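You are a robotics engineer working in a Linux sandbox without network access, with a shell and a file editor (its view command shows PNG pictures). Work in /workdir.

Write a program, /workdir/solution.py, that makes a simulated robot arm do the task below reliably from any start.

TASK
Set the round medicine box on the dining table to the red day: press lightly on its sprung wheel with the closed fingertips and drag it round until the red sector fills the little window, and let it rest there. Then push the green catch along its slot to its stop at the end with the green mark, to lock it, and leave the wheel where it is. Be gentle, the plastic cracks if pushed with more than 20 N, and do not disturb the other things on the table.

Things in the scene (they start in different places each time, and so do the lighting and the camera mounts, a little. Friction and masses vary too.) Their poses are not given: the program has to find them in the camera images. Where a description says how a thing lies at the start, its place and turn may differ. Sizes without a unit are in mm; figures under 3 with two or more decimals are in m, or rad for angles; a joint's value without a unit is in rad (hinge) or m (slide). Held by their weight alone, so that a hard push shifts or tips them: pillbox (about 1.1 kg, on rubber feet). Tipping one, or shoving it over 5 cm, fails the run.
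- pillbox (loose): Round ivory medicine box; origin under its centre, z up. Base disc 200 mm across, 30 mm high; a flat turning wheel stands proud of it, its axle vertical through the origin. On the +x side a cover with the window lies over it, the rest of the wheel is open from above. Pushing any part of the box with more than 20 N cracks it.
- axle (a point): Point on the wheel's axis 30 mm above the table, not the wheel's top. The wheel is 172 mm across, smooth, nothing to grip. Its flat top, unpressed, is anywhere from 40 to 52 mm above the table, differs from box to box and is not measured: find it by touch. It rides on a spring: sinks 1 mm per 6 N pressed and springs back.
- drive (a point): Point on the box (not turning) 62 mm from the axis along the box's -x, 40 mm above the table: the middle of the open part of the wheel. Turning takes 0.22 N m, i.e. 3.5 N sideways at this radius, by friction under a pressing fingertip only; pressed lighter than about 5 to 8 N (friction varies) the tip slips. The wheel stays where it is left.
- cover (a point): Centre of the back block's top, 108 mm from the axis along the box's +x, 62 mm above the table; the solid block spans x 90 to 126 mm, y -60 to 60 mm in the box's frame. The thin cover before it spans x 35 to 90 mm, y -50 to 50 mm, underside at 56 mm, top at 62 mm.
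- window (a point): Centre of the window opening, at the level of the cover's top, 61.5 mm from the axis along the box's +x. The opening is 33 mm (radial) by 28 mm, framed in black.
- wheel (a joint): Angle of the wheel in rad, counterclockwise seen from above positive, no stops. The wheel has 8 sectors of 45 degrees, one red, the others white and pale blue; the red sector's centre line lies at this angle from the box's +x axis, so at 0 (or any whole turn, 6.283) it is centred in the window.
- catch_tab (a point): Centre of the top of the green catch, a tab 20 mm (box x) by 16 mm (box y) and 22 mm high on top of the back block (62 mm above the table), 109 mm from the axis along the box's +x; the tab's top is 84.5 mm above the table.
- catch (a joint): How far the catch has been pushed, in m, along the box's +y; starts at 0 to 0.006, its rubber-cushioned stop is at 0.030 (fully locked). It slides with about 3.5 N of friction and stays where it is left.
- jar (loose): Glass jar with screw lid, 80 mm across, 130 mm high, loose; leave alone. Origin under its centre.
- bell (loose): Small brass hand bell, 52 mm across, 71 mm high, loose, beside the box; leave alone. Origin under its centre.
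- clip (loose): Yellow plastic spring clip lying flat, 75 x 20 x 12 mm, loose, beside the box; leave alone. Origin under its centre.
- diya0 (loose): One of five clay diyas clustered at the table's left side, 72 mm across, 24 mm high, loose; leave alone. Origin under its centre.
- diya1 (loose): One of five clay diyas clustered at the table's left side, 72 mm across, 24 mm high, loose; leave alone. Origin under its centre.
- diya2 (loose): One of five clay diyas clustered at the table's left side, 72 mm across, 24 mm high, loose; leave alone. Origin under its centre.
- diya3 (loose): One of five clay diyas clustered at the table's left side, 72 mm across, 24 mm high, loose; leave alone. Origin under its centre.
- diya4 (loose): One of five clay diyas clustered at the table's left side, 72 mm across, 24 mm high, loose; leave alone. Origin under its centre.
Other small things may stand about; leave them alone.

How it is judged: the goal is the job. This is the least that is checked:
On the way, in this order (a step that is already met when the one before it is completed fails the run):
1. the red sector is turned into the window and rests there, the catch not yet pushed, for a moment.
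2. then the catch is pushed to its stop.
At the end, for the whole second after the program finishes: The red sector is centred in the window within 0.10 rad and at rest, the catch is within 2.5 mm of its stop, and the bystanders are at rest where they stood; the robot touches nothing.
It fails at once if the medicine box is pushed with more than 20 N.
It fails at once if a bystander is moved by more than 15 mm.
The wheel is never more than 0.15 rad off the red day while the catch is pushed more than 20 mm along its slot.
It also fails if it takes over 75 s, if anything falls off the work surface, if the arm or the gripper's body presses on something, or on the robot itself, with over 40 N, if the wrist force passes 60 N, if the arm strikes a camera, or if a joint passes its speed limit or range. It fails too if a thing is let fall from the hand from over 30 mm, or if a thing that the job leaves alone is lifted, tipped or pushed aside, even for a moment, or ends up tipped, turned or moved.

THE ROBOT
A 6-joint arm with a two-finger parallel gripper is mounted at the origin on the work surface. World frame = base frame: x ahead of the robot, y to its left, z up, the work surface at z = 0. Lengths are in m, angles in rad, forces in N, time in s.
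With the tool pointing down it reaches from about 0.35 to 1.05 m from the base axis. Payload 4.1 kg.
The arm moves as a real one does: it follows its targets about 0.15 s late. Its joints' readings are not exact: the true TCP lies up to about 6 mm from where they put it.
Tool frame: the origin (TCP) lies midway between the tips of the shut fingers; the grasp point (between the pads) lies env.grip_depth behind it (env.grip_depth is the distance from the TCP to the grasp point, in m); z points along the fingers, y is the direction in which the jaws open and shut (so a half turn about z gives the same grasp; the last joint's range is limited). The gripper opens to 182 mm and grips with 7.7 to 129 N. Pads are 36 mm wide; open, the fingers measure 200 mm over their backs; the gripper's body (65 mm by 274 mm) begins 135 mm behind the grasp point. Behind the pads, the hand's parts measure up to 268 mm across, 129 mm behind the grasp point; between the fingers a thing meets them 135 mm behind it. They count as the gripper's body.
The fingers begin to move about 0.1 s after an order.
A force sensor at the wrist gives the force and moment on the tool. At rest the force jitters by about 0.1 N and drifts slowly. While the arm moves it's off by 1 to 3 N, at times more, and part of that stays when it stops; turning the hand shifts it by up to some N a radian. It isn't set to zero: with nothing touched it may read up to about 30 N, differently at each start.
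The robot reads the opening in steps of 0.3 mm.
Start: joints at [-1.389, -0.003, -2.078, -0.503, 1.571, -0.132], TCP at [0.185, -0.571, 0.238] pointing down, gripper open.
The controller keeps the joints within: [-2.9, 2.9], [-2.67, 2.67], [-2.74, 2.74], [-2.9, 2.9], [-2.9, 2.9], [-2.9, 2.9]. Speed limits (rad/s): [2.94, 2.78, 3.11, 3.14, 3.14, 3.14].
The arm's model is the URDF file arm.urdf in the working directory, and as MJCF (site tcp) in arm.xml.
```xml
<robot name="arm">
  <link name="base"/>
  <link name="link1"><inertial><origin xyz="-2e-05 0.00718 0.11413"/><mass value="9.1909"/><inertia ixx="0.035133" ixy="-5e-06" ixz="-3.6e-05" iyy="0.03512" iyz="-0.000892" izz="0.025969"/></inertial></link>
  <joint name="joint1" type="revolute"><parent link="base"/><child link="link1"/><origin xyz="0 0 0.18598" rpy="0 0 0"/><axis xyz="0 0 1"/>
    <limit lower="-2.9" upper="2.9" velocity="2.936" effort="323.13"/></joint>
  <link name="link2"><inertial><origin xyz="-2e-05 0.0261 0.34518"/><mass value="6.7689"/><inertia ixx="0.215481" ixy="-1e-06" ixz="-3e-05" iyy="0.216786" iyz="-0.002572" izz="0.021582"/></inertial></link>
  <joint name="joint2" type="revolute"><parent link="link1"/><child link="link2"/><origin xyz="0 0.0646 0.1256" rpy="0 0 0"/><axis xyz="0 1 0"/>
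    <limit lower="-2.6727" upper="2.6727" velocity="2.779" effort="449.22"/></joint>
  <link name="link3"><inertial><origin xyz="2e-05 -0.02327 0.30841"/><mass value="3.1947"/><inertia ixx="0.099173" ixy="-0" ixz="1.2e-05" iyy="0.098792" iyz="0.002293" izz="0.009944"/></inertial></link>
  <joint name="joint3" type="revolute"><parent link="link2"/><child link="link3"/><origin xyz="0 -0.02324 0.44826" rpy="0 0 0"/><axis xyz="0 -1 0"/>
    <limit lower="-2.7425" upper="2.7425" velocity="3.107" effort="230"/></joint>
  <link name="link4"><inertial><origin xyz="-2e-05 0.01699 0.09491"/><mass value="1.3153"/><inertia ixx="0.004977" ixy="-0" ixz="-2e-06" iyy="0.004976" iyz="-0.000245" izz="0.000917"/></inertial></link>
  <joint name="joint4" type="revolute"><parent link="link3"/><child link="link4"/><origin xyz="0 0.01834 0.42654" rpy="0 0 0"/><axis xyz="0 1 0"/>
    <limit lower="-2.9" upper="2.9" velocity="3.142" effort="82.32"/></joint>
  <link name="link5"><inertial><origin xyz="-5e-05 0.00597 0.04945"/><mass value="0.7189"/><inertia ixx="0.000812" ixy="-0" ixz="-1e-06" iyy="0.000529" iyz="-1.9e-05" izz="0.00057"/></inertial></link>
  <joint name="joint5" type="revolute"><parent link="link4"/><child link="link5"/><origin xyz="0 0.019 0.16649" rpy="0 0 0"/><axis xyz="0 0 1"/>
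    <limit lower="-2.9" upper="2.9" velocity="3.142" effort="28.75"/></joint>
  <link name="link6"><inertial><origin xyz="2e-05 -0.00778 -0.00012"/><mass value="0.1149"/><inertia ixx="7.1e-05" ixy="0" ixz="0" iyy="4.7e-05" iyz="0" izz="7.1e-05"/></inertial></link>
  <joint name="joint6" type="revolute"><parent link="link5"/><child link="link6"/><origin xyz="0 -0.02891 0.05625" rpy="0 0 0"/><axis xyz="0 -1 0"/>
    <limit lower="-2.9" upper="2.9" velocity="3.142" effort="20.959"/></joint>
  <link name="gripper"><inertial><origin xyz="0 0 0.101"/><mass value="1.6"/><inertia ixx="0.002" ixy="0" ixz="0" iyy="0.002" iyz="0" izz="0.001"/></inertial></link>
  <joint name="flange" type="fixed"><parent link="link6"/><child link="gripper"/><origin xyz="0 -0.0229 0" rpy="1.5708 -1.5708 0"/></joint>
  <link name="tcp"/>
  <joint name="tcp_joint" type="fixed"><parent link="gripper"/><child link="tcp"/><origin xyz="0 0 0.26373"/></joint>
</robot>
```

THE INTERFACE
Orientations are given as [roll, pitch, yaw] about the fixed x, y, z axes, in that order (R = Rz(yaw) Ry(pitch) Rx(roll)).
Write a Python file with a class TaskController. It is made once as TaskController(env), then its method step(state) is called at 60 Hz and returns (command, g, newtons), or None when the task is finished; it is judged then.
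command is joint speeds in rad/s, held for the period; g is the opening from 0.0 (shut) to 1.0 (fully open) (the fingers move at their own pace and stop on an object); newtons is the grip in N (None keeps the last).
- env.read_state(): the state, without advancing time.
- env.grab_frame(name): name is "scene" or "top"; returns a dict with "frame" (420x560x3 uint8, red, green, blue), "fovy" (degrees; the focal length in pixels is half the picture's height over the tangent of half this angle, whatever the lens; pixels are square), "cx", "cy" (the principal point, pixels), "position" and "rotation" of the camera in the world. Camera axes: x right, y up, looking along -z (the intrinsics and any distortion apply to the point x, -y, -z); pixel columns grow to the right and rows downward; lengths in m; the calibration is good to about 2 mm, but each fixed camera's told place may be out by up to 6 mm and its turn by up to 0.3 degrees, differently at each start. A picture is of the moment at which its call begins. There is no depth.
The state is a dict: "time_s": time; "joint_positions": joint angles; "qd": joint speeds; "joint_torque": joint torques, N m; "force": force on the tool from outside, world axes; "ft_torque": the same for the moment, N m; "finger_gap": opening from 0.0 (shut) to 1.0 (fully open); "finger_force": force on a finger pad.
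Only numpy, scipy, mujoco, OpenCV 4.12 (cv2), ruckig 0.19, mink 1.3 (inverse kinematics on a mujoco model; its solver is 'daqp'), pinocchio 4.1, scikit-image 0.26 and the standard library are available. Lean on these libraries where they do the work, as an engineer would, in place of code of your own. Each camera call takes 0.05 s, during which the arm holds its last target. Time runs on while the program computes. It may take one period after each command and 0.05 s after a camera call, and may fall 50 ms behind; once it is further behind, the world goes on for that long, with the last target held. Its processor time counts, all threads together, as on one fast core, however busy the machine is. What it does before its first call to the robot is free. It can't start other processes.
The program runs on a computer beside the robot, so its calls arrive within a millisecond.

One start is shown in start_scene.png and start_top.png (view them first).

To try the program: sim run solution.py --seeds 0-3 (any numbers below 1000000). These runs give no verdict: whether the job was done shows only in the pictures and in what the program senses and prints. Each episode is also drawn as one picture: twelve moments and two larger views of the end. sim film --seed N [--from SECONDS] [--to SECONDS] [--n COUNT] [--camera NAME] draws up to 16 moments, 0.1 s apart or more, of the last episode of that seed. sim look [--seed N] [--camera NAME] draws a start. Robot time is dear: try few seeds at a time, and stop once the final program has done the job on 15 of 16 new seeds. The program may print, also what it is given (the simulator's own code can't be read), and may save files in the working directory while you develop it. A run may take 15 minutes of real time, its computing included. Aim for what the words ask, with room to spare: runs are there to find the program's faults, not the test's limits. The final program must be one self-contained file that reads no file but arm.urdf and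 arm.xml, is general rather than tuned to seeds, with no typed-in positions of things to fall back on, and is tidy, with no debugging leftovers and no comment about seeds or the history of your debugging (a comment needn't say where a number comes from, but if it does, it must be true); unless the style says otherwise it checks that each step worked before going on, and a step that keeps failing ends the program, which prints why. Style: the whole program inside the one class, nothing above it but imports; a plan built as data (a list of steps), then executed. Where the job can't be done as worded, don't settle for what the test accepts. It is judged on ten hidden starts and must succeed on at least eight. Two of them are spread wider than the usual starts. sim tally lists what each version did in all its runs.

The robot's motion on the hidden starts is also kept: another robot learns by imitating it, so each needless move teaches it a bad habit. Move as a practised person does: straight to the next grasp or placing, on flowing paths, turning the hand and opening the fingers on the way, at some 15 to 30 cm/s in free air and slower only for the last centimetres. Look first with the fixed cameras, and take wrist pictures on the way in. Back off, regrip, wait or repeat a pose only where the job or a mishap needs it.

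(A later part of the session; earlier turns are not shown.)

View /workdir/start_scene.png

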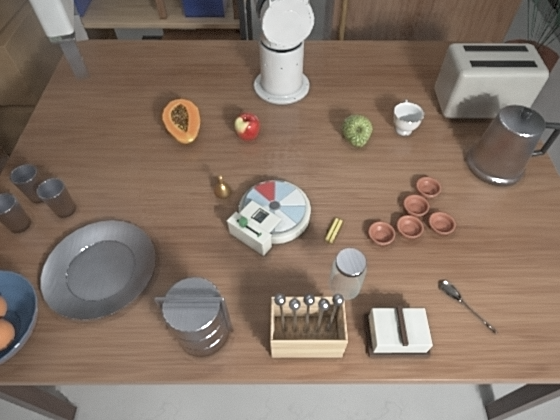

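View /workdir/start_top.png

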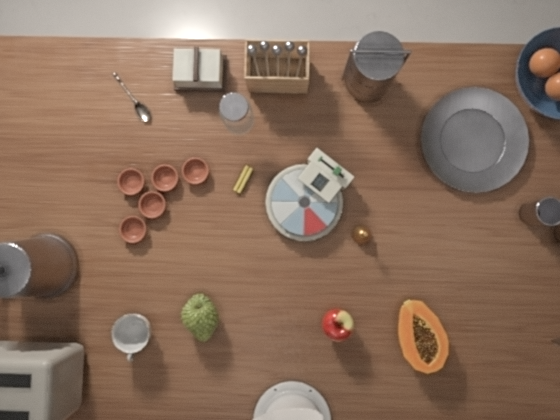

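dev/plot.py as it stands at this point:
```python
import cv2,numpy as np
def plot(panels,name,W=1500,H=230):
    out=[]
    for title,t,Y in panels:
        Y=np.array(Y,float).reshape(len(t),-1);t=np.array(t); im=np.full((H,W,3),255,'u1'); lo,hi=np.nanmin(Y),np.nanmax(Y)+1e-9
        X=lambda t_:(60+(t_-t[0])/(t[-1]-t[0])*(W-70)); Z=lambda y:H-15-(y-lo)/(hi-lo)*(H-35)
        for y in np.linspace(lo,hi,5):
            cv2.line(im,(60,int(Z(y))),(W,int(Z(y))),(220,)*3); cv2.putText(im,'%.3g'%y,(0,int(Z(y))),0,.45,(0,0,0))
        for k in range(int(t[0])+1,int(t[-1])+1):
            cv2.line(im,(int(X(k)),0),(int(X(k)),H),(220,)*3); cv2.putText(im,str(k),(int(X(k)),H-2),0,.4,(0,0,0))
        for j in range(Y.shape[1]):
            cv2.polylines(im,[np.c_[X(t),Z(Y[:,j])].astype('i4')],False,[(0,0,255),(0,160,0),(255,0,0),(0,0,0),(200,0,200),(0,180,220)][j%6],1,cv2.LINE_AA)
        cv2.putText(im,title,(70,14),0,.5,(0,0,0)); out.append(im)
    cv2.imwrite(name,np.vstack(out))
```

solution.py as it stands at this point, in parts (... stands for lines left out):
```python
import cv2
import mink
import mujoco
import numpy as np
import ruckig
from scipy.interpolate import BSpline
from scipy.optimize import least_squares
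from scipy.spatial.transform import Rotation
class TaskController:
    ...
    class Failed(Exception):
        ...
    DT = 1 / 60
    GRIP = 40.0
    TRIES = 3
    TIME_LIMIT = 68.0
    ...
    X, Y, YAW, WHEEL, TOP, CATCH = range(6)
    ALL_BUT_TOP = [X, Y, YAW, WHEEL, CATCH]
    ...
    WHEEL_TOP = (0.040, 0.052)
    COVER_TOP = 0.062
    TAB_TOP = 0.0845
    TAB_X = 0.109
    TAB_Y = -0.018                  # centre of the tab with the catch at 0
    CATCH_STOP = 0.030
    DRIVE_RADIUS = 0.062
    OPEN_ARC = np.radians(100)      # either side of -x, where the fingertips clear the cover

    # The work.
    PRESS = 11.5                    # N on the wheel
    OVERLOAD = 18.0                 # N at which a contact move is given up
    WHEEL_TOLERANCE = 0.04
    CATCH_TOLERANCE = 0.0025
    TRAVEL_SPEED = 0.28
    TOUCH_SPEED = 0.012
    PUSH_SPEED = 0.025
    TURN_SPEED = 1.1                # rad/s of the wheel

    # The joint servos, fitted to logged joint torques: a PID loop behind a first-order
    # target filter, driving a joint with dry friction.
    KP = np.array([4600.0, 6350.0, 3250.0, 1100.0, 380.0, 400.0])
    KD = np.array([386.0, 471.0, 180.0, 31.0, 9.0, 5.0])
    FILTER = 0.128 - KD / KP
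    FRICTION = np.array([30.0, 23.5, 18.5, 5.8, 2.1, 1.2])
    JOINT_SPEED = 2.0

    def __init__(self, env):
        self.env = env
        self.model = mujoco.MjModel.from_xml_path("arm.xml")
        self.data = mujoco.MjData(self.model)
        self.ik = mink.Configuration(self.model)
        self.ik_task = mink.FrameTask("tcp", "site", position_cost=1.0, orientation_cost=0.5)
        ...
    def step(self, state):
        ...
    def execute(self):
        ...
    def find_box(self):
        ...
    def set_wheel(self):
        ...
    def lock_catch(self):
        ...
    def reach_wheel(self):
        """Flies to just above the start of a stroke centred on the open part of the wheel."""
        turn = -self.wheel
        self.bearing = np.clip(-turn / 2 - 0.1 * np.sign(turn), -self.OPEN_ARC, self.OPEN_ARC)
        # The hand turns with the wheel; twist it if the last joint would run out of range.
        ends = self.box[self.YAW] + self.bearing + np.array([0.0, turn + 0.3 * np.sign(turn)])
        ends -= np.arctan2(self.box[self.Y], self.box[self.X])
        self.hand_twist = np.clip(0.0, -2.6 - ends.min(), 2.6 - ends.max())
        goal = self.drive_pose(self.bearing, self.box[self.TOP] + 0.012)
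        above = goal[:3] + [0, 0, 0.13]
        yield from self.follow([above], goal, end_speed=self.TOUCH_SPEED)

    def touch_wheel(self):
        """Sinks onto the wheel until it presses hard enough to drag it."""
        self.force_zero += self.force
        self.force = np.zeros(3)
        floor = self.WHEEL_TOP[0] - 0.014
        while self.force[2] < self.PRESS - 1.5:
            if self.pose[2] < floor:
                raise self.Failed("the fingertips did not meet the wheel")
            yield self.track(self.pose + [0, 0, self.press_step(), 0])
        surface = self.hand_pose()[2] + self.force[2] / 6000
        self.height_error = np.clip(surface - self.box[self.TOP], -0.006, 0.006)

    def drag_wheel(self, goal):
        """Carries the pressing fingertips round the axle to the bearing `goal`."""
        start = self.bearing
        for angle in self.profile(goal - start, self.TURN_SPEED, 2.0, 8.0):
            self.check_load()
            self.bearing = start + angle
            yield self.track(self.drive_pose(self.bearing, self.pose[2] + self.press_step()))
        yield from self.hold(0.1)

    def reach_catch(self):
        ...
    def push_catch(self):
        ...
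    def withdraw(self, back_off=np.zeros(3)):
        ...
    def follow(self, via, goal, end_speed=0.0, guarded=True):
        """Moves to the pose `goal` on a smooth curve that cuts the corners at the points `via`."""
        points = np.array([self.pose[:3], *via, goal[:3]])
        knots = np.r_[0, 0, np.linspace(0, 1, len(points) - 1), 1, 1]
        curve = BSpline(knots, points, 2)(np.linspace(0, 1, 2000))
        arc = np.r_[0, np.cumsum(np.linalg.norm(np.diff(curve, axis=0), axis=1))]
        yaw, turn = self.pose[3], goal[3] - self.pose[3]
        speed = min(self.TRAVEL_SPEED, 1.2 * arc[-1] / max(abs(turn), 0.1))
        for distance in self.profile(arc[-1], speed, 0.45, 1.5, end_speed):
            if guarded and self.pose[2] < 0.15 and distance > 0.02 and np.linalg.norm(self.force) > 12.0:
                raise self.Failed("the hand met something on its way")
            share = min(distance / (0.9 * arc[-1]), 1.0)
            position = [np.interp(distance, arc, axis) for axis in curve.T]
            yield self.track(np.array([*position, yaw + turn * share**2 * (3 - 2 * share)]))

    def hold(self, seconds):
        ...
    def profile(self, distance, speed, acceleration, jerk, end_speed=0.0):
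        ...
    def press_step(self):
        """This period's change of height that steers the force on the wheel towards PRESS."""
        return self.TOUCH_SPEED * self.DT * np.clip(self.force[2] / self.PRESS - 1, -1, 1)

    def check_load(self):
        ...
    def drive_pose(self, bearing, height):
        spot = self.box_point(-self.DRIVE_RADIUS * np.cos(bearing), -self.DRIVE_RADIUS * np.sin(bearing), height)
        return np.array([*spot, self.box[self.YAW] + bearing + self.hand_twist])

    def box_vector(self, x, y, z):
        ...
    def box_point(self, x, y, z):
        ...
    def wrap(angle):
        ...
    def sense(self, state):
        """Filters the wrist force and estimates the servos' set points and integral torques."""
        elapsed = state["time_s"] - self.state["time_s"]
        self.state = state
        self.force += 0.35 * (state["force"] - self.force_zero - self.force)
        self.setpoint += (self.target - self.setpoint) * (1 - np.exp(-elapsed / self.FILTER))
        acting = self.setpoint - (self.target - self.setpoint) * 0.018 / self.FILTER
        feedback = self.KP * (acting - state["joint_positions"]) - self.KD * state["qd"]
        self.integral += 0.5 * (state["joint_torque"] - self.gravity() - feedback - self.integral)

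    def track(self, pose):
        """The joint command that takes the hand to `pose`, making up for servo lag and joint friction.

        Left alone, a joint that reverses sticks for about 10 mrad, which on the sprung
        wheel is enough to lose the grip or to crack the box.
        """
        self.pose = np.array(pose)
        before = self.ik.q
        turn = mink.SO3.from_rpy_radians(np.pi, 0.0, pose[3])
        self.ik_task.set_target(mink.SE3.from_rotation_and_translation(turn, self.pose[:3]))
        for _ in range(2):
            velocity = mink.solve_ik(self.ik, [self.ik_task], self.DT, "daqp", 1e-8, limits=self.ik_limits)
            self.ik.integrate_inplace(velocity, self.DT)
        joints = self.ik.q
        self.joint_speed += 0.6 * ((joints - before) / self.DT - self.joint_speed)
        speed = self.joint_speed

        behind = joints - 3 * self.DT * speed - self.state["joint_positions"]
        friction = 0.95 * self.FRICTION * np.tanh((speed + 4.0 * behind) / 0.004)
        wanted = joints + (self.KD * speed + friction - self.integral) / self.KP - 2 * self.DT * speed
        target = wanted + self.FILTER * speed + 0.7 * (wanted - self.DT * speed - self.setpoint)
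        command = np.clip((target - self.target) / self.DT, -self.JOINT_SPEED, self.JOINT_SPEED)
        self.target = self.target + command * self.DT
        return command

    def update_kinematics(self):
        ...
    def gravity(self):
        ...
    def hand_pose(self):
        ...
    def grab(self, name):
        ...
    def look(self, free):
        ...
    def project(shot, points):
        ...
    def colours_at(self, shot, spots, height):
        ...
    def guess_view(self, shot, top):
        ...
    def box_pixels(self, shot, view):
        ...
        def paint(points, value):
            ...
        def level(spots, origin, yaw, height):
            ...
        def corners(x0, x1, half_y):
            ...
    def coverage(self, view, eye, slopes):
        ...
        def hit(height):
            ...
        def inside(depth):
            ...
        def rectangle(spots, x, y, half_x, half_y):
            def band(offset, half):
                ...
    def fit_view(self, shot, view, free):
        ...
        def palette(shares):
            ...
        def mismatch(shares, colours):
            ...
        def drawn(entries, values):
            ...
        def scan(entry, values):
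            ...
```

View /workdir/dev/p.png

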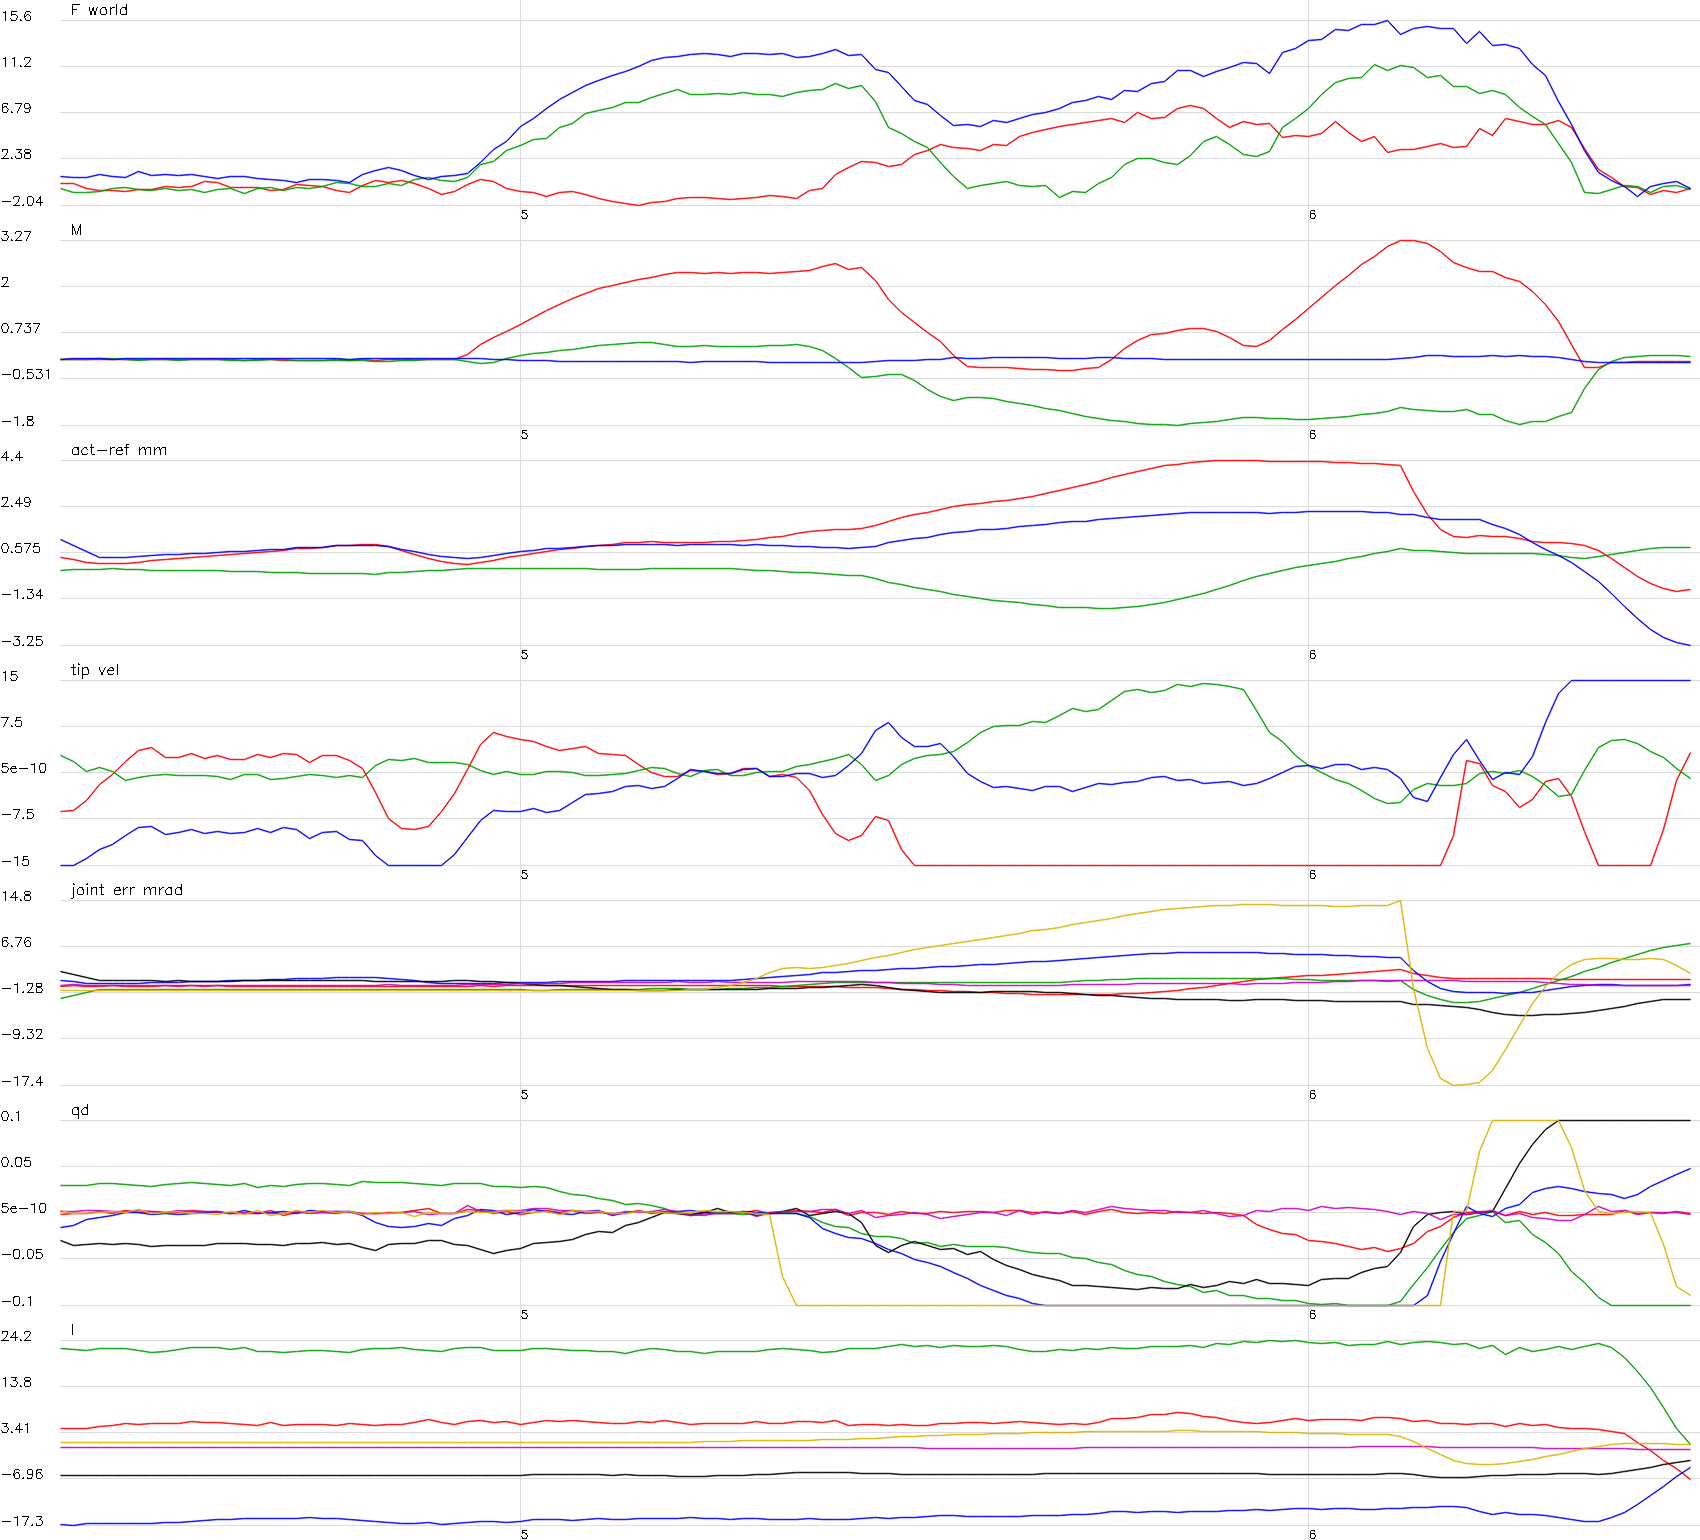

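```bash
cd /workdir; cat > dev/sur.py <<'E'
import sys,numpy as np,mujoco,importlib
sys.path.insert(0,'.')
from multiprocessing import Pool
m=mujoco.MjModel.from_xml_path('arm.xml')
KP=np.array([4594,6354,3252,1170,409,394.]);KD=np.array([386,471,180,32,9,5.]);TC=.128-KD/KP
FR=np.array([29.8,23.4,18.4,5.75,2.12,1.19]);VI=np.array([35,33,17,2,1,.5])
class Sim:
    def __init__(s,seed):
        s.r=r=np.random.default_rng(seed);s.d=mujoco.MjData(m)
        s.q=np.array([-1.389,-0.003,-2.078,-0.503,1.571,-0.132]);s.v=np.zeros(6);s.u=s.q.copy();s.f=s.q.copy();s.f2=s.q.copy();s.I=np.zeros(6);s.t=0;s.tau=None
        s.c=np.array([r.uniform(.46,.62),r.uniform(-.15,.18)]);s.yaw=r.uniform(-1,.6);s.w=r.choice([-1,1])*r.uniform(.8,3.14);s.h=r.uniform(.04,.052)
        s.mu=r.uniform(.45,.75);s.err=r.normal(0,.004,2);s.slope=r.normal(0,.005,2);s.sp=np.zeros(2);s.wv=0;s.F=np.zeros(3);s.n=np.zeros(3);s.hist=[s.u.copy()]*5;s.L=[]
        s.adv(np.zeros(6),1)
    def adv(s,cmd,n=9):
        h=1/540;d=s.d;J=np.zeros((3,6));M=np.zeros((6,6))
        for k in range(n):
            s.u=s.u+cmd*h;s.hist=s.hist[1:]+[s.u];u=s.hist[0]
            s.f+=(u-s.f)*h/TC;s.f2+=(u-s.f2)*h/.128
            d.qpos[:]=s.q;d.qvel[:]=s.v;mujoco.mj_forward(m,d);mujoco.mj_jacSite(m,d,J,None,0);mujoco.mj_fullM(m,M,d.qM) if hasattr(d,'qM') else mujoco.mj_fullM(m,d,M)
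            p=d.site_xpos[0];pv=J@s.v;rel=p[:2]-s.c;N=max(0,6000*(s.h+s.slope@rel-p[2]))
            tan=np.array([-rel[1],rel[0]])
            s.sp+=(pv[:2]-s.wv*tan+rel/np.linalg.norm(rel)*.2*pv[2])*h
            Ft=-30000*s.sp;nf=np.linalg.norm(Ft)
            if nf>s.mu*N: Ft*=s.mu*N/nf;s.sp=-Ft/30000
            tq=-Ft@tan;s.wv=np.sign(tq)*max(0,abs(tq)-.22)/.25*0+0 if N==0 else s.wv
            wv=s.wv+h*tq/.002;s.wv=np.sign(wv)*max(0,abs(wv)-h*.22/.002)*.97;s.w+=s.wv*h
            s.F=np.r_[Ft,N]
            if abs(s.v).max()<.33 and N<1: s.I+=4*KP*(s.f2-s.q)*h
            pd=KP*(s.f-s.q)-KD*s.v+s.I;s.tau=pd+d.qfrc_bias
            net=pd+J.T@s.F-VI*s.v;fr=FR*(1+.25*np.exp(-(s.v/.004)**2));lam=np.zeros(6);Mi=np.linalg.inv(M);v=s.v+h*Mi@net
            for _ in range(2):
              for j in range(6):
                l=np.clip(lam[j]-v[j]/(h*Mi[j,j]),-fr[j],fr[j]) if 0 else min(max(lam[j]-v[j]/(h*Mi[j,j]),-fr[j]),fr[j]);v=v+h*Mi[j]*(l-lam[j]);lam[j]=l
            s.v=v;s.q=s.q+h*v;s.t+=h
        s.n=.5*s.n+.87*s.r.normal(0,1,3)*min(1.1,.1+1.0*abs(s.v).max()**.5*.8)
    def read_state(s):
        r=s.r;return dict(time_s=s.t,joint_positions=s.q+r.normal(0,1.2e-5,6),qd=s.v+r.normal(0,.0015,6),joint_torque=s.tau+r.normal(0,.01,6),force=s.F+s.n)
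def run(a):
    seed,over=a
    from solution import TaskController as T
    e=Sim(seed);res=[]
    class C(T):
        ph=0
        def find_box(c):
            c.box=np.r_[e.c+e.err,e.yaw,e.w,e.h,0.003];c.wheel=e.w;yield np.zeros(6)
        def look(c,free):
            e.adv(np.zeros(6),36);res.append(e.w);v=c.box.copy();v[3]=e.w;return v
        def drag_wheel(c,*g):
            c.ph=1;yield from T.drag_wheel(c,*g)
        def lock_catch(c):
            c.ph=0;yield from c.withdraw();res.append(e.w)
    for k,v in over.items(): setattr(C,k,v)
    import io,contextlib;out=io.StringIO();L=[]
    with contextlib.redirect_stdout(out):
      c=C(e)
      while e.t<30:
        r=c.step(e.read_state())
        if r is None:break
        e.adv(r[0]);L.append([e.t,c.ph,*e.F,*r[0],*e.v])
    L=np.array(L);D=L[L[:,1]==1];mag=np.linalg.norm(L[:,2:5],axis=1)
    return dict(mu=e.mu,peak=mag.max(),low=D[:,4].min(),sd=np.linalg.norm(D[:,2:5],axis=1).std(),res=res,T=e.t,L=L,fail=out.getvalue().count('try'))
def batch(over,n=12,show=False):
    with Pool(4) as p: R=p.map(run,[(i,over) for i in range(n)])
    g=lambda k:np.array([r[k] for r in R]);first=np.array([abs(r['res'][0]) for r in R])
    print(over,'peak %.1f/%.1f low %.1f/%.1f sd %.2f first %.3f/%.3f looks %.2f T %.1f fails %d'%(g('peak').mean(),g('peak').max(),g('low').mean(),g('low').min(),g('sd').mean(),first.mean(),first.max(),np.mean([len(r['res'])-1 for r in R]),g('T').mean(),g('fail').sum()),flush=True)
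    if show:
        from plot import plot
        for r in R: print(round(r['mu'],2),np.round(r['res'],3))
        plot([x for r in R[:4] for L in [r['L'][r['L'][:,0]>3]] for x in [('F',L[:,0],np.c_[L[:,2:5],np.linalg.norm(L[:,2:5],axis=1)]),('cmd',L[:,0],L[:,5:10])]],'dev/p.png',H=190)
if __name__=='__main__':
    for a in sys.argv[1:]: batch(eval('dict(%s)'%a),show=len(sys.argv)==2)
E
export OMP_NUM_THREADS=1 OPENBLAS_NUM_THREADS=1; time python3 dev/sur.py ""
```

View /workdir/dev/p.png

```text
multiprocessing.pool.RemoteTraceback: 
"""
Traceback (most recent call last):
  File "/workdir/dev/sur.py", line 41, in run
    e=Sim(seed);res=[]
  File "/workdir/dev/sur.py", line 13, in __init__
    s.adv(np.zeros(6),1)
    ~~~~~^^^^^^^^^^^^^^^
  File "/workdir/dev/sur.py", line 19, in adv
    d.qpos[:]=s.q;d.qvel[:]=s.v;mujoco.mj_forward(m,d);mujoco.mj_jacSite(m,d,J,None,0);mujoco.mj_fullM(m,M,d.qM) if hasattr(d,'qM') else mujoco.mj_fullM(m,d,M)
                                                                                       ~~~~~~~~~~~~~~~^^^^^^^^^^
TypeError: mj_fullM(): incompatible function arguments. The following argument types are supported:
    1. (m: mujoco._structs.MjModel, d: mujoco._structs.MjData, dst: typing.Annotated[numpy.typing.NDArray[numpy.float64], "[m, n]", "flags.writeable", "flags.c_contiguous"]) -> None

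Invoked with: <mujoco._structs.MjModel object at 0x7fed57389370>, array([[0., 0., 0., 0., 0., 0.],
       [0., 0., 0., 0., 0., 0.],
       [0., 0., 0., 0., 0., 0.],
       [0., 0., 0., 0., 0., 0.],
       [0., 0., 0., 0., 0., 0.],
       [0., 0., 0., 0., 0., 0.]]), array([ 1.34850481e+01,  2.32274020e+01, -2.84410620e-01,  8.83592644e+00,
       -1.18238333e+00, -8.70676819e-02,  6.79846458e-01, -4.73506916e-01,
        3.62708535e-01,  1.93047610e-02,  1.92182731e-01, -4.56259743e-06,
        1.01265527e-05, -1.00984979e-05,  1.45355953e-01,  1.15047002e-01,
        5.24999608e-07,  1.02052664e-07,  1.15263214e-07,  3.56173045e-07,
       -1.03872743e-03])
"""

The above exception was the direct cause of the following exception:

Traceback (most recent call last):
  File "/workdir/dev/sur.py", line 71, in <module>
    for a in sys.argv[1:]: batch(eval('dict(%s)'%a),show=len(sys.argv)==2)
                           ~~~~~^^^^^^^^^^^^^^^^^^^^^^^^^^^^^^^^^^^^^^^^^^
  File "/workdir/dev/sur.py", line 63, in batch
    with Pool(4) as p: R=p.map(run,[(i,over) for i in range(n)])
                         ~~~~~^^^^^^^^^^^^^^^^^^^^^^^^^^^^^^^^^^
TypeError: mj_fullM(): incompatible function arguments. The following argument types are supported:
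    1. (m: mujoco._structs.MjModel, d: mujoco._structs.MjData, dst: typing.Annotated[numpy.typing.NDArray[numpy.float64], "[m, n]", "flags.writeable", "flags.c_contiguous"]) -> None

Invoked with: <mujoco._structs.MjModel object at 0x7fed57389370>, array([[0., 0., 0., 0., 0., 0.],
       [0., 0., 0., 0., 0., 0.],
       [0., 0., 0., 0., 0., 0.],
       [0., 0., 0., 0., 0., 0.],
       [0., 0., 0., 0., 0., 0.],
       [0., 0., 0., 0., 0., 0.]]), array([ 1.34850481e+01,  2.32274020e+01, -2.84410620e-01,  8.83592644e+00,
       -1.18238333e+00, -8.70676819e-02,  6.79846458e-01, -4.73506916e-01,
        3.62708535e-01,  1.93047610e-02,  1.92182731e-01, -4.56259743e-06,
        1.01265527e-05, -1.00984979e-05,  1.45355953e-01,  1.15047002e-01,
        5.24999608e-07,  1.02052664e-07,  1.15263214e-07,  3.56173045e-07,
       -1.03872743e-03])

real	0m0.442s
user	0m0.962s
sys	0m0.146s
```

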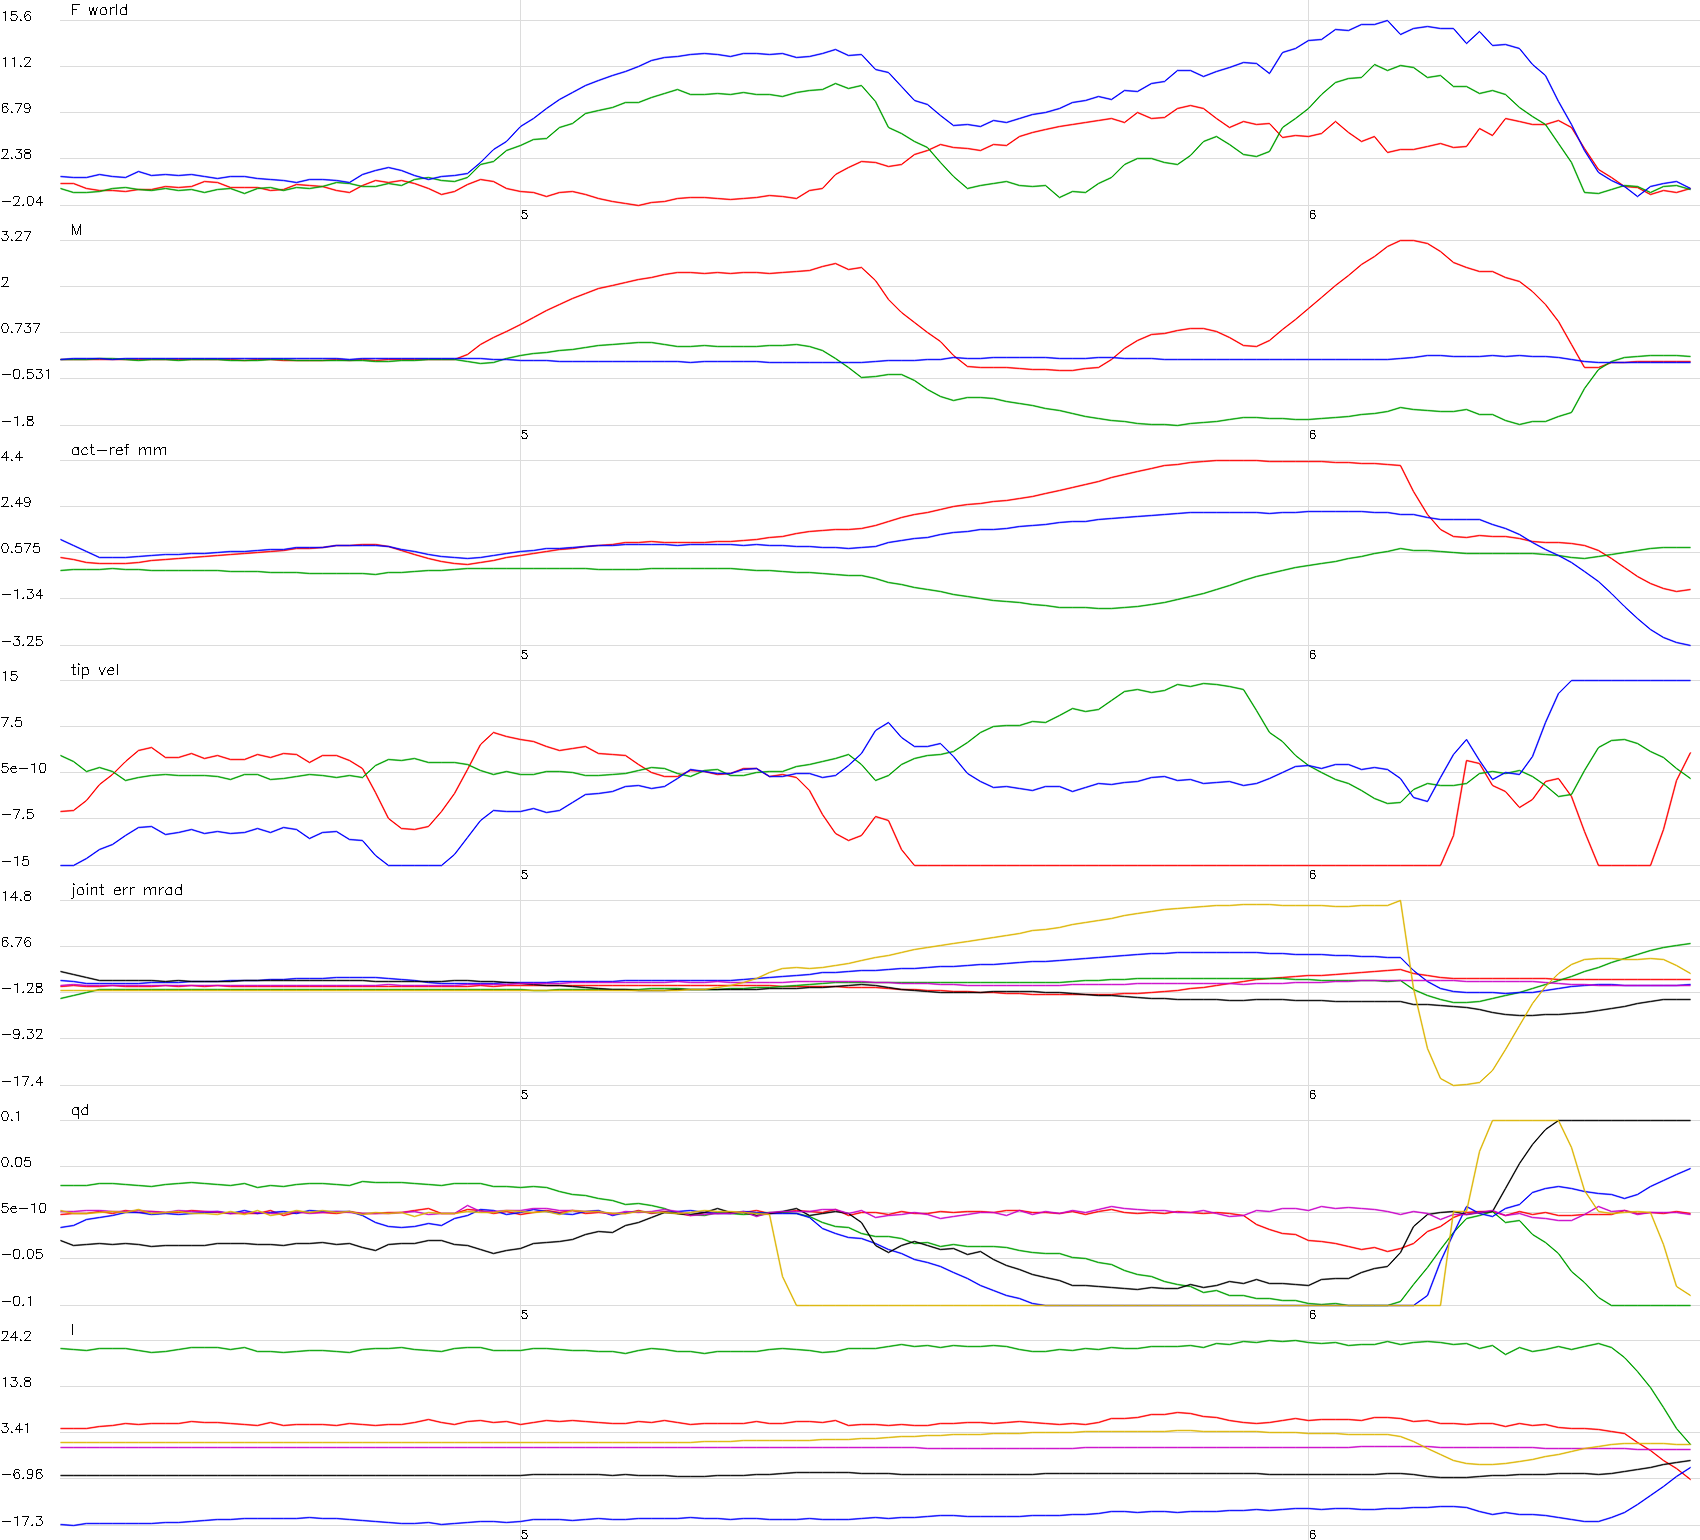

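```bash
cd /workdir; sed -i "s/mujoco.mj_fullM(m,M,d.qM) if hasattr(d,'qM') else //" dev/sur.py
export OMP_NUM_THREADS=1 OPENBLAS_NUM_THREADS=1; python3 dev/sur.py "" "PRESS=10"
python3 - <<'E'
s=open('solution.py').read()
def rep(a,b):
    global s
    assert a in s,a
    s=s.replace(a,b)
rep('''        self.setpoint += (self.target - self.setpoint) * (1 - np.exp(-elapsed / self.FILTER))
        acting = self.setpoint - (self.target - self.setpoint) * 0.018 / self.FILTER
        feedback = self.KP * (acting - state["joint_positions"]) - self.KD * state["qd"]
        self.integral += 0.5 * (state["joint_torque"] - self.gravity() - feedback - self.integral)
''','''        gap = self.target - self.setpoint
        acting = self.target - gap * np.exp(-max(elapsed - self.DT, 0) / self.FILTER)
        self.setpoint = self.target - gap * np.exp(-elapsed / self.FILTER)
        feedback = self.KP * (acting - state["joint_positions"]) - self.KD * state["qd"]
        self.integral += self.IA * (state["joint_torque"] - self.gravity() - feedback - self.integral)
''')
rep("self.force += 0.35 *","self.force += self.FA *")
a=s.index("        self.joint_speed += 0.6");b=s.index("        command = np.clip")
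s=s[:a]+'''        self.joint_speed += self.SA * ((joints - before) / self.DT - self.joint_speed)
        speed = self.joint_speed

        aim = joints - self.LAG * speed
        behind = aim - 2 * self.DT * speed - self.state["joint_positions"]
        friction = self.FC * self.FRICTION * np.tanh((speed + self.LAM * behind) / self.V0) + self.VISCOUS * speed
        jacobian = np.zeros((3, 6))
        mujoco.mj_jacSite(self.model, self.data, jacobian, None, self.data.site("tcp").id)
        load = -(self.force * [self.FFX, self.FFX, self.FFZ]) @ jacobian if self.pressing else 0
        wanted = aim + (self.KD * speed + friction + load - self.integral) / self.KP
        stride = speed * self.DT
        target = wanted + stride / np.expm1(self.DT / self.FILTER) + self.KK * (wanted - stride - self.setpoint)
'''+s[b:]
rep("    JOINT_SPEED = 2.0\n","""    VISCOUS = np.array([30.0, 30.0, 16.0, 2.0, 1.0, 0.4])
    JOINT_SPEED = 2.0
    IA=.5;FA=.5;SA=.6;LAG=.03;FC=.95;LAM=4;V0=.004;FFX=0;FFZ=0;KK=.7;GI=.001;GR=0.001;ACC=2;JERK=8;pressing=False;GC=0
""")
rep("PRESS = 11.5 ","PRESS = 12.0 ")
rep("return self.TOUCH_SPEED * self.DT * np.clip(self.force[2] / self.PRESS - 1, -1, 1)","return self.DT * np.clip(self.GI * (np.linalg.norm(self.force) - self.PRESS), -self.TOUCH_SPEED, 0.02)")
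rep("while self.force[2] < self.PRESS - 1.5:","self.pressing = True\n        while np.linalg.norm(self.force) < self.PRESS - 1.5:")
rep("self.TURN_SPEED, 2.0, 8.0","self.TURN_SPEED, self.ACC, self.JERK")
rep("            self.bearing = start + angle\n","""            self.bearing = start + angle
            outward = self.box_vector(-np.cos(self.bearing), -np.sin(self.bearing), 0)
            self.radius = np.clip(self.radius + self.GR * self.DT * self.force @ outward, 0.047, 0.077)
""")
rep("-self.DRIVE_RADIUS * np.cos(bearing), -self.DRIVE_RADIUS * np.sin(bearing)","-self.radius * np.cos(bearing), -self.radius * np.sin(bearing)")
rep("        turn = -self.wheel\n","        turn = -self.wheel\n        self.radius = self.DRIVE_RADIUS\n")
rep("        points = np.array([self.pose[:3], *via","        self.pressing = False\n        points = np.array([self.pose[:3], *via")
open('solution.py','w').write(s)
E
time python3 dev/sur.py "GR=0" "" "GR=.002" "GI=.002" "FFX=.5" "FFX=1" "FFX=.7,FFZ=.5" "LAG=0" "FC=1.05" "TURN_SPEED=.8,ACC=1.2" "LAM=10" "V0=.002" "KK=1.5"
```

```text
{} peak 16.2/17.3 low 6.9/0.0 sd 2.03 first 0.215/1.881 looks 1.75 T 10.6 fails 1
{'PRESS': 10} peak 14.5/15.4 low 6.1/5.1 sd 1.51 first 0.134/0.307 looks 1.92 T 10.0 fails 0
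{'GR': 0} peak 14.5/15.8 low 7.2/5.7 sd 1.30 first 0.090/0.249 looks 1.92 T 10.1 fails 0
{} peak 14.6/15.8 low 7.3/6.1 sd 1.29 first 0.069/0.129 looks 1.92 T 10.0 fails 0
{'GR': 0.002} peak 15.5/17.5 low 7.5/6.3 sd 1.41 first 0.060/0.145 looks 1.67 T 9.8 fails 0
{'GI': 0.002} peak 16.6/18.7 low 5.9/0.0 sd 2.39 first 0.117/0.351 looks 2.17 T 10.6 fails 1
{'FFX': 0.5} peak 15.1/18.6 low 6.9/0.0 sd 1.68 first 0.061/0.146 looks 1.67 T 10.3 fails 1
{'FFX': 1} peak 15.2/16.8 low 6.7/4.7 sd 1.47 first 0.059/0.153 looks 1.58 T 9.8 fails 0
{'FFX': 0.7, 'FFZ': 0.5} peak 14.7/16.0 low 8.3/6.7 sd 1.09 first 0.061/0.144 looks 1.58 T 9.8 fails 0
{'LAG': 0} peak 14.8/17.1 low 6.9/5.6 sd 1.39 first 0.071/0.124 looks 1.83 T 9.9 fails 0
{'FC': 1.05} peak 14.9/17.0 low 6.6/5.4 sd 1.47 first 0.060/0.128 looks 1.67 T 9.8 fails 0
{'TURN_SPEED': 0.8, 'ACC': 1.2} peak 14.4/15.3 low 7.5/5.7 sd 1.17 first 0.071/0.148 looks 1.75 T 10.6 fails 0
{'LAM': 10} peak 15.4/17.2 low 7.5/6.3 sd 1.44 first 0.071/0.127 looks 1.83 T 9.9 fails 0
{'V0': 0.002} peak 14.6/16.2 low 7.3/5.8 sd 1.30 first 0.066/0.135 looks 1.92 T 10.0 fails 0
{'KK': 1.5} peak 14.5/15.4 low 7.7/6.6 sd 1.23 first 0.061/0.131 looks 1.75 T 9.9 fails 0

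real	0m27.595s
user	1m43.162s
sys	0m2.159s
```

```bash
cd /workdir; export OMP_NUM_THREADS=1 OPENBLAS_NUM_THREADS=1; python3 dev/sur.py "FFX=.7,FFZ=.5,KK=1.2,GI=.0007" "FFX=.7,FFZ=.7,KK=1.2,GI=.0007"  "FFX=.5,FFZ=.5,KK=1.2,GI=.0007" "FFX=.7,FFZ=.5,KK=1.2,GI=.0007,GR=.002" "FFX=.7,FFZ=.5,KK=1.2,GI=.0007,GR=0" "FFX=.7,FFZ=.5,KK=1.2,GI=.0005" "FFX=.7,FFZ=.5,KK=1.2,GI=.0007,FC=.85" "FFX=.7,FFZ=.5,KK=1.2,GI=.0007,LAM=2" "FFX=.7,FFZ=.5,KK=1.2,GI=.0007,TURN_SPEED=.9,ACC=1.5,JERK=4" "FFX=.7,FFZ=.5,KK=1.2,GI=.0007,SA=1,FA=.7" "FFX=.7,FFZ=.5,KK=1.2,GI=.0007,V0=.008";  python3 dev/sur.py "FFX=.7,FFZ=.5,KK=1.2,GI=.0007"
```

View /workdir/dev/p.png

```text
{'FFX': 0.7, 'FFZ': 0.5, 'KK': 1.2, 'GI': 0.0007} peak 14.6/16.2 low 9.3/8.2 sd 0.90 first 0.065/0.144 looks 1.67 T 10.6 fails 0
{'FFX': 0.7, 'FFZ': 0.7, 'KK': 1.2, 'GI': 0.0007} peak 14.9/16.7 low 9.2/8.0 sd 0.97 first 0.064/0.139 looks 1.58 T 10.5 fails 0
{'FFX': 0.5, 'FFZ': 0.5, 'KK': 1.2, 'GI': 0.0007} peak 14.3/15.5 low 9.3/7.8 sd 0.87 first 0.065/0.137 looks 1.67 T 10.5 fails 0
{'FFX': 0.7, 'FFZ': 0.5, 'KK': 1.2, 'GI': 0.0007, 'GR': 0.002} peak 15.8/19.1 low 7.2/0.0 sd 1.71 first 0.086/0.275 looks 1.67 T 11.6 fails 2
{'FFX': 0.7, 'FFZ': 0.5, 'KK': 1.2, 'GI': 0.0007, 'GR': 0} peak 14.6/16.6 low 8.9/6.1 sd 0.96 first 0.066/0.201 looks 1.67 T 10.5 fails 0
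{'FFX': 0.7, 'FFZ': 0.5, 'KK': 1.2, 'GI': 0.0005} peak 15.0/18.2 low 9.3/7.8 sd 1.07 first 0.067/0.153 looks 1.58 T 11.4 fails 0
{'FFX': 0.7, 'FFZ': 0.5, 'KK': 1.2, 'GI': 0.0007, 'FC': 0.85} peak 15.1/17.1 low 9.2/7.7 sd 1.03 first 0.061/0.142 looks 1.58 T 10.5 fails 0
{'FFX': 0.7, 'FFZ': 0.5, 'KK': 1.2, 'GI': 0.0007, 'LAM': 2} peak 14.7/16.7 low 9.3/7.7 sd 0.92 first 0.066/0.144 looks 1.67 T 10.6 fails 0
{'FFX': 0.7, 'FFZ': 0.5, 'KK': 1.2, 'GI': 0.0007, 'TURN_SPEED': 0.9, 'ACC': 1.5, 'JERK': 4} peak 14.9/16.8 low 8.9/7.2 sd 1.04 first 0.068/0.139 looks 1.67 T 11.3 fails 0
{'FFX': 0.7, 'FFZ': 0.5, 'KK': 1.2, 'GI': 0.0007, 'SA': 1, 'FA': 0.7} peak 14.7/16.2 low 9.2/7.5 sd 0.90 first 0.064/0.145 looks 1.67 T 10.6 fails 0
{'FFX': 0.7, 'FFZ': 0.5, 'KK': 1.2, 'GI': 0.0007, 'V0': 0.008} peak 15.9/18.5 low 8.1/0.0 sd 1.58 first 0.064/0.143 looks 1.67 T 11.1 fails 1
{'FFX': 0.7, 'FFZ': 0.5, 'KK': 1.2, 'GI': 0.0007} peak 14.6/16.2 low 9.3/8.2 sd 0.90 first 0.065/0.144 looks 1.67 T 10.6 fails 0
0.63 [0.144 0.004 0.004]
0.7 [-0.029 -0.026]
0.51 [0.088 0.007 0.008]
0.59 [0.027 0.027]
0.69 [ 0.09  -0.005 -0.007]
0.57 [0.043 0.005 0.005]
0.65 [-0.123 -0.026 -0.026]
0.45 [-0.05  -0.014 -0.014]
0.58 [-0.019 -0.019]
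0.71 [-0.044 -0.007 -0.009]
0.66 [-0.113 -0.011 -0.011]
0.47 [0.012 0.01 ]
```

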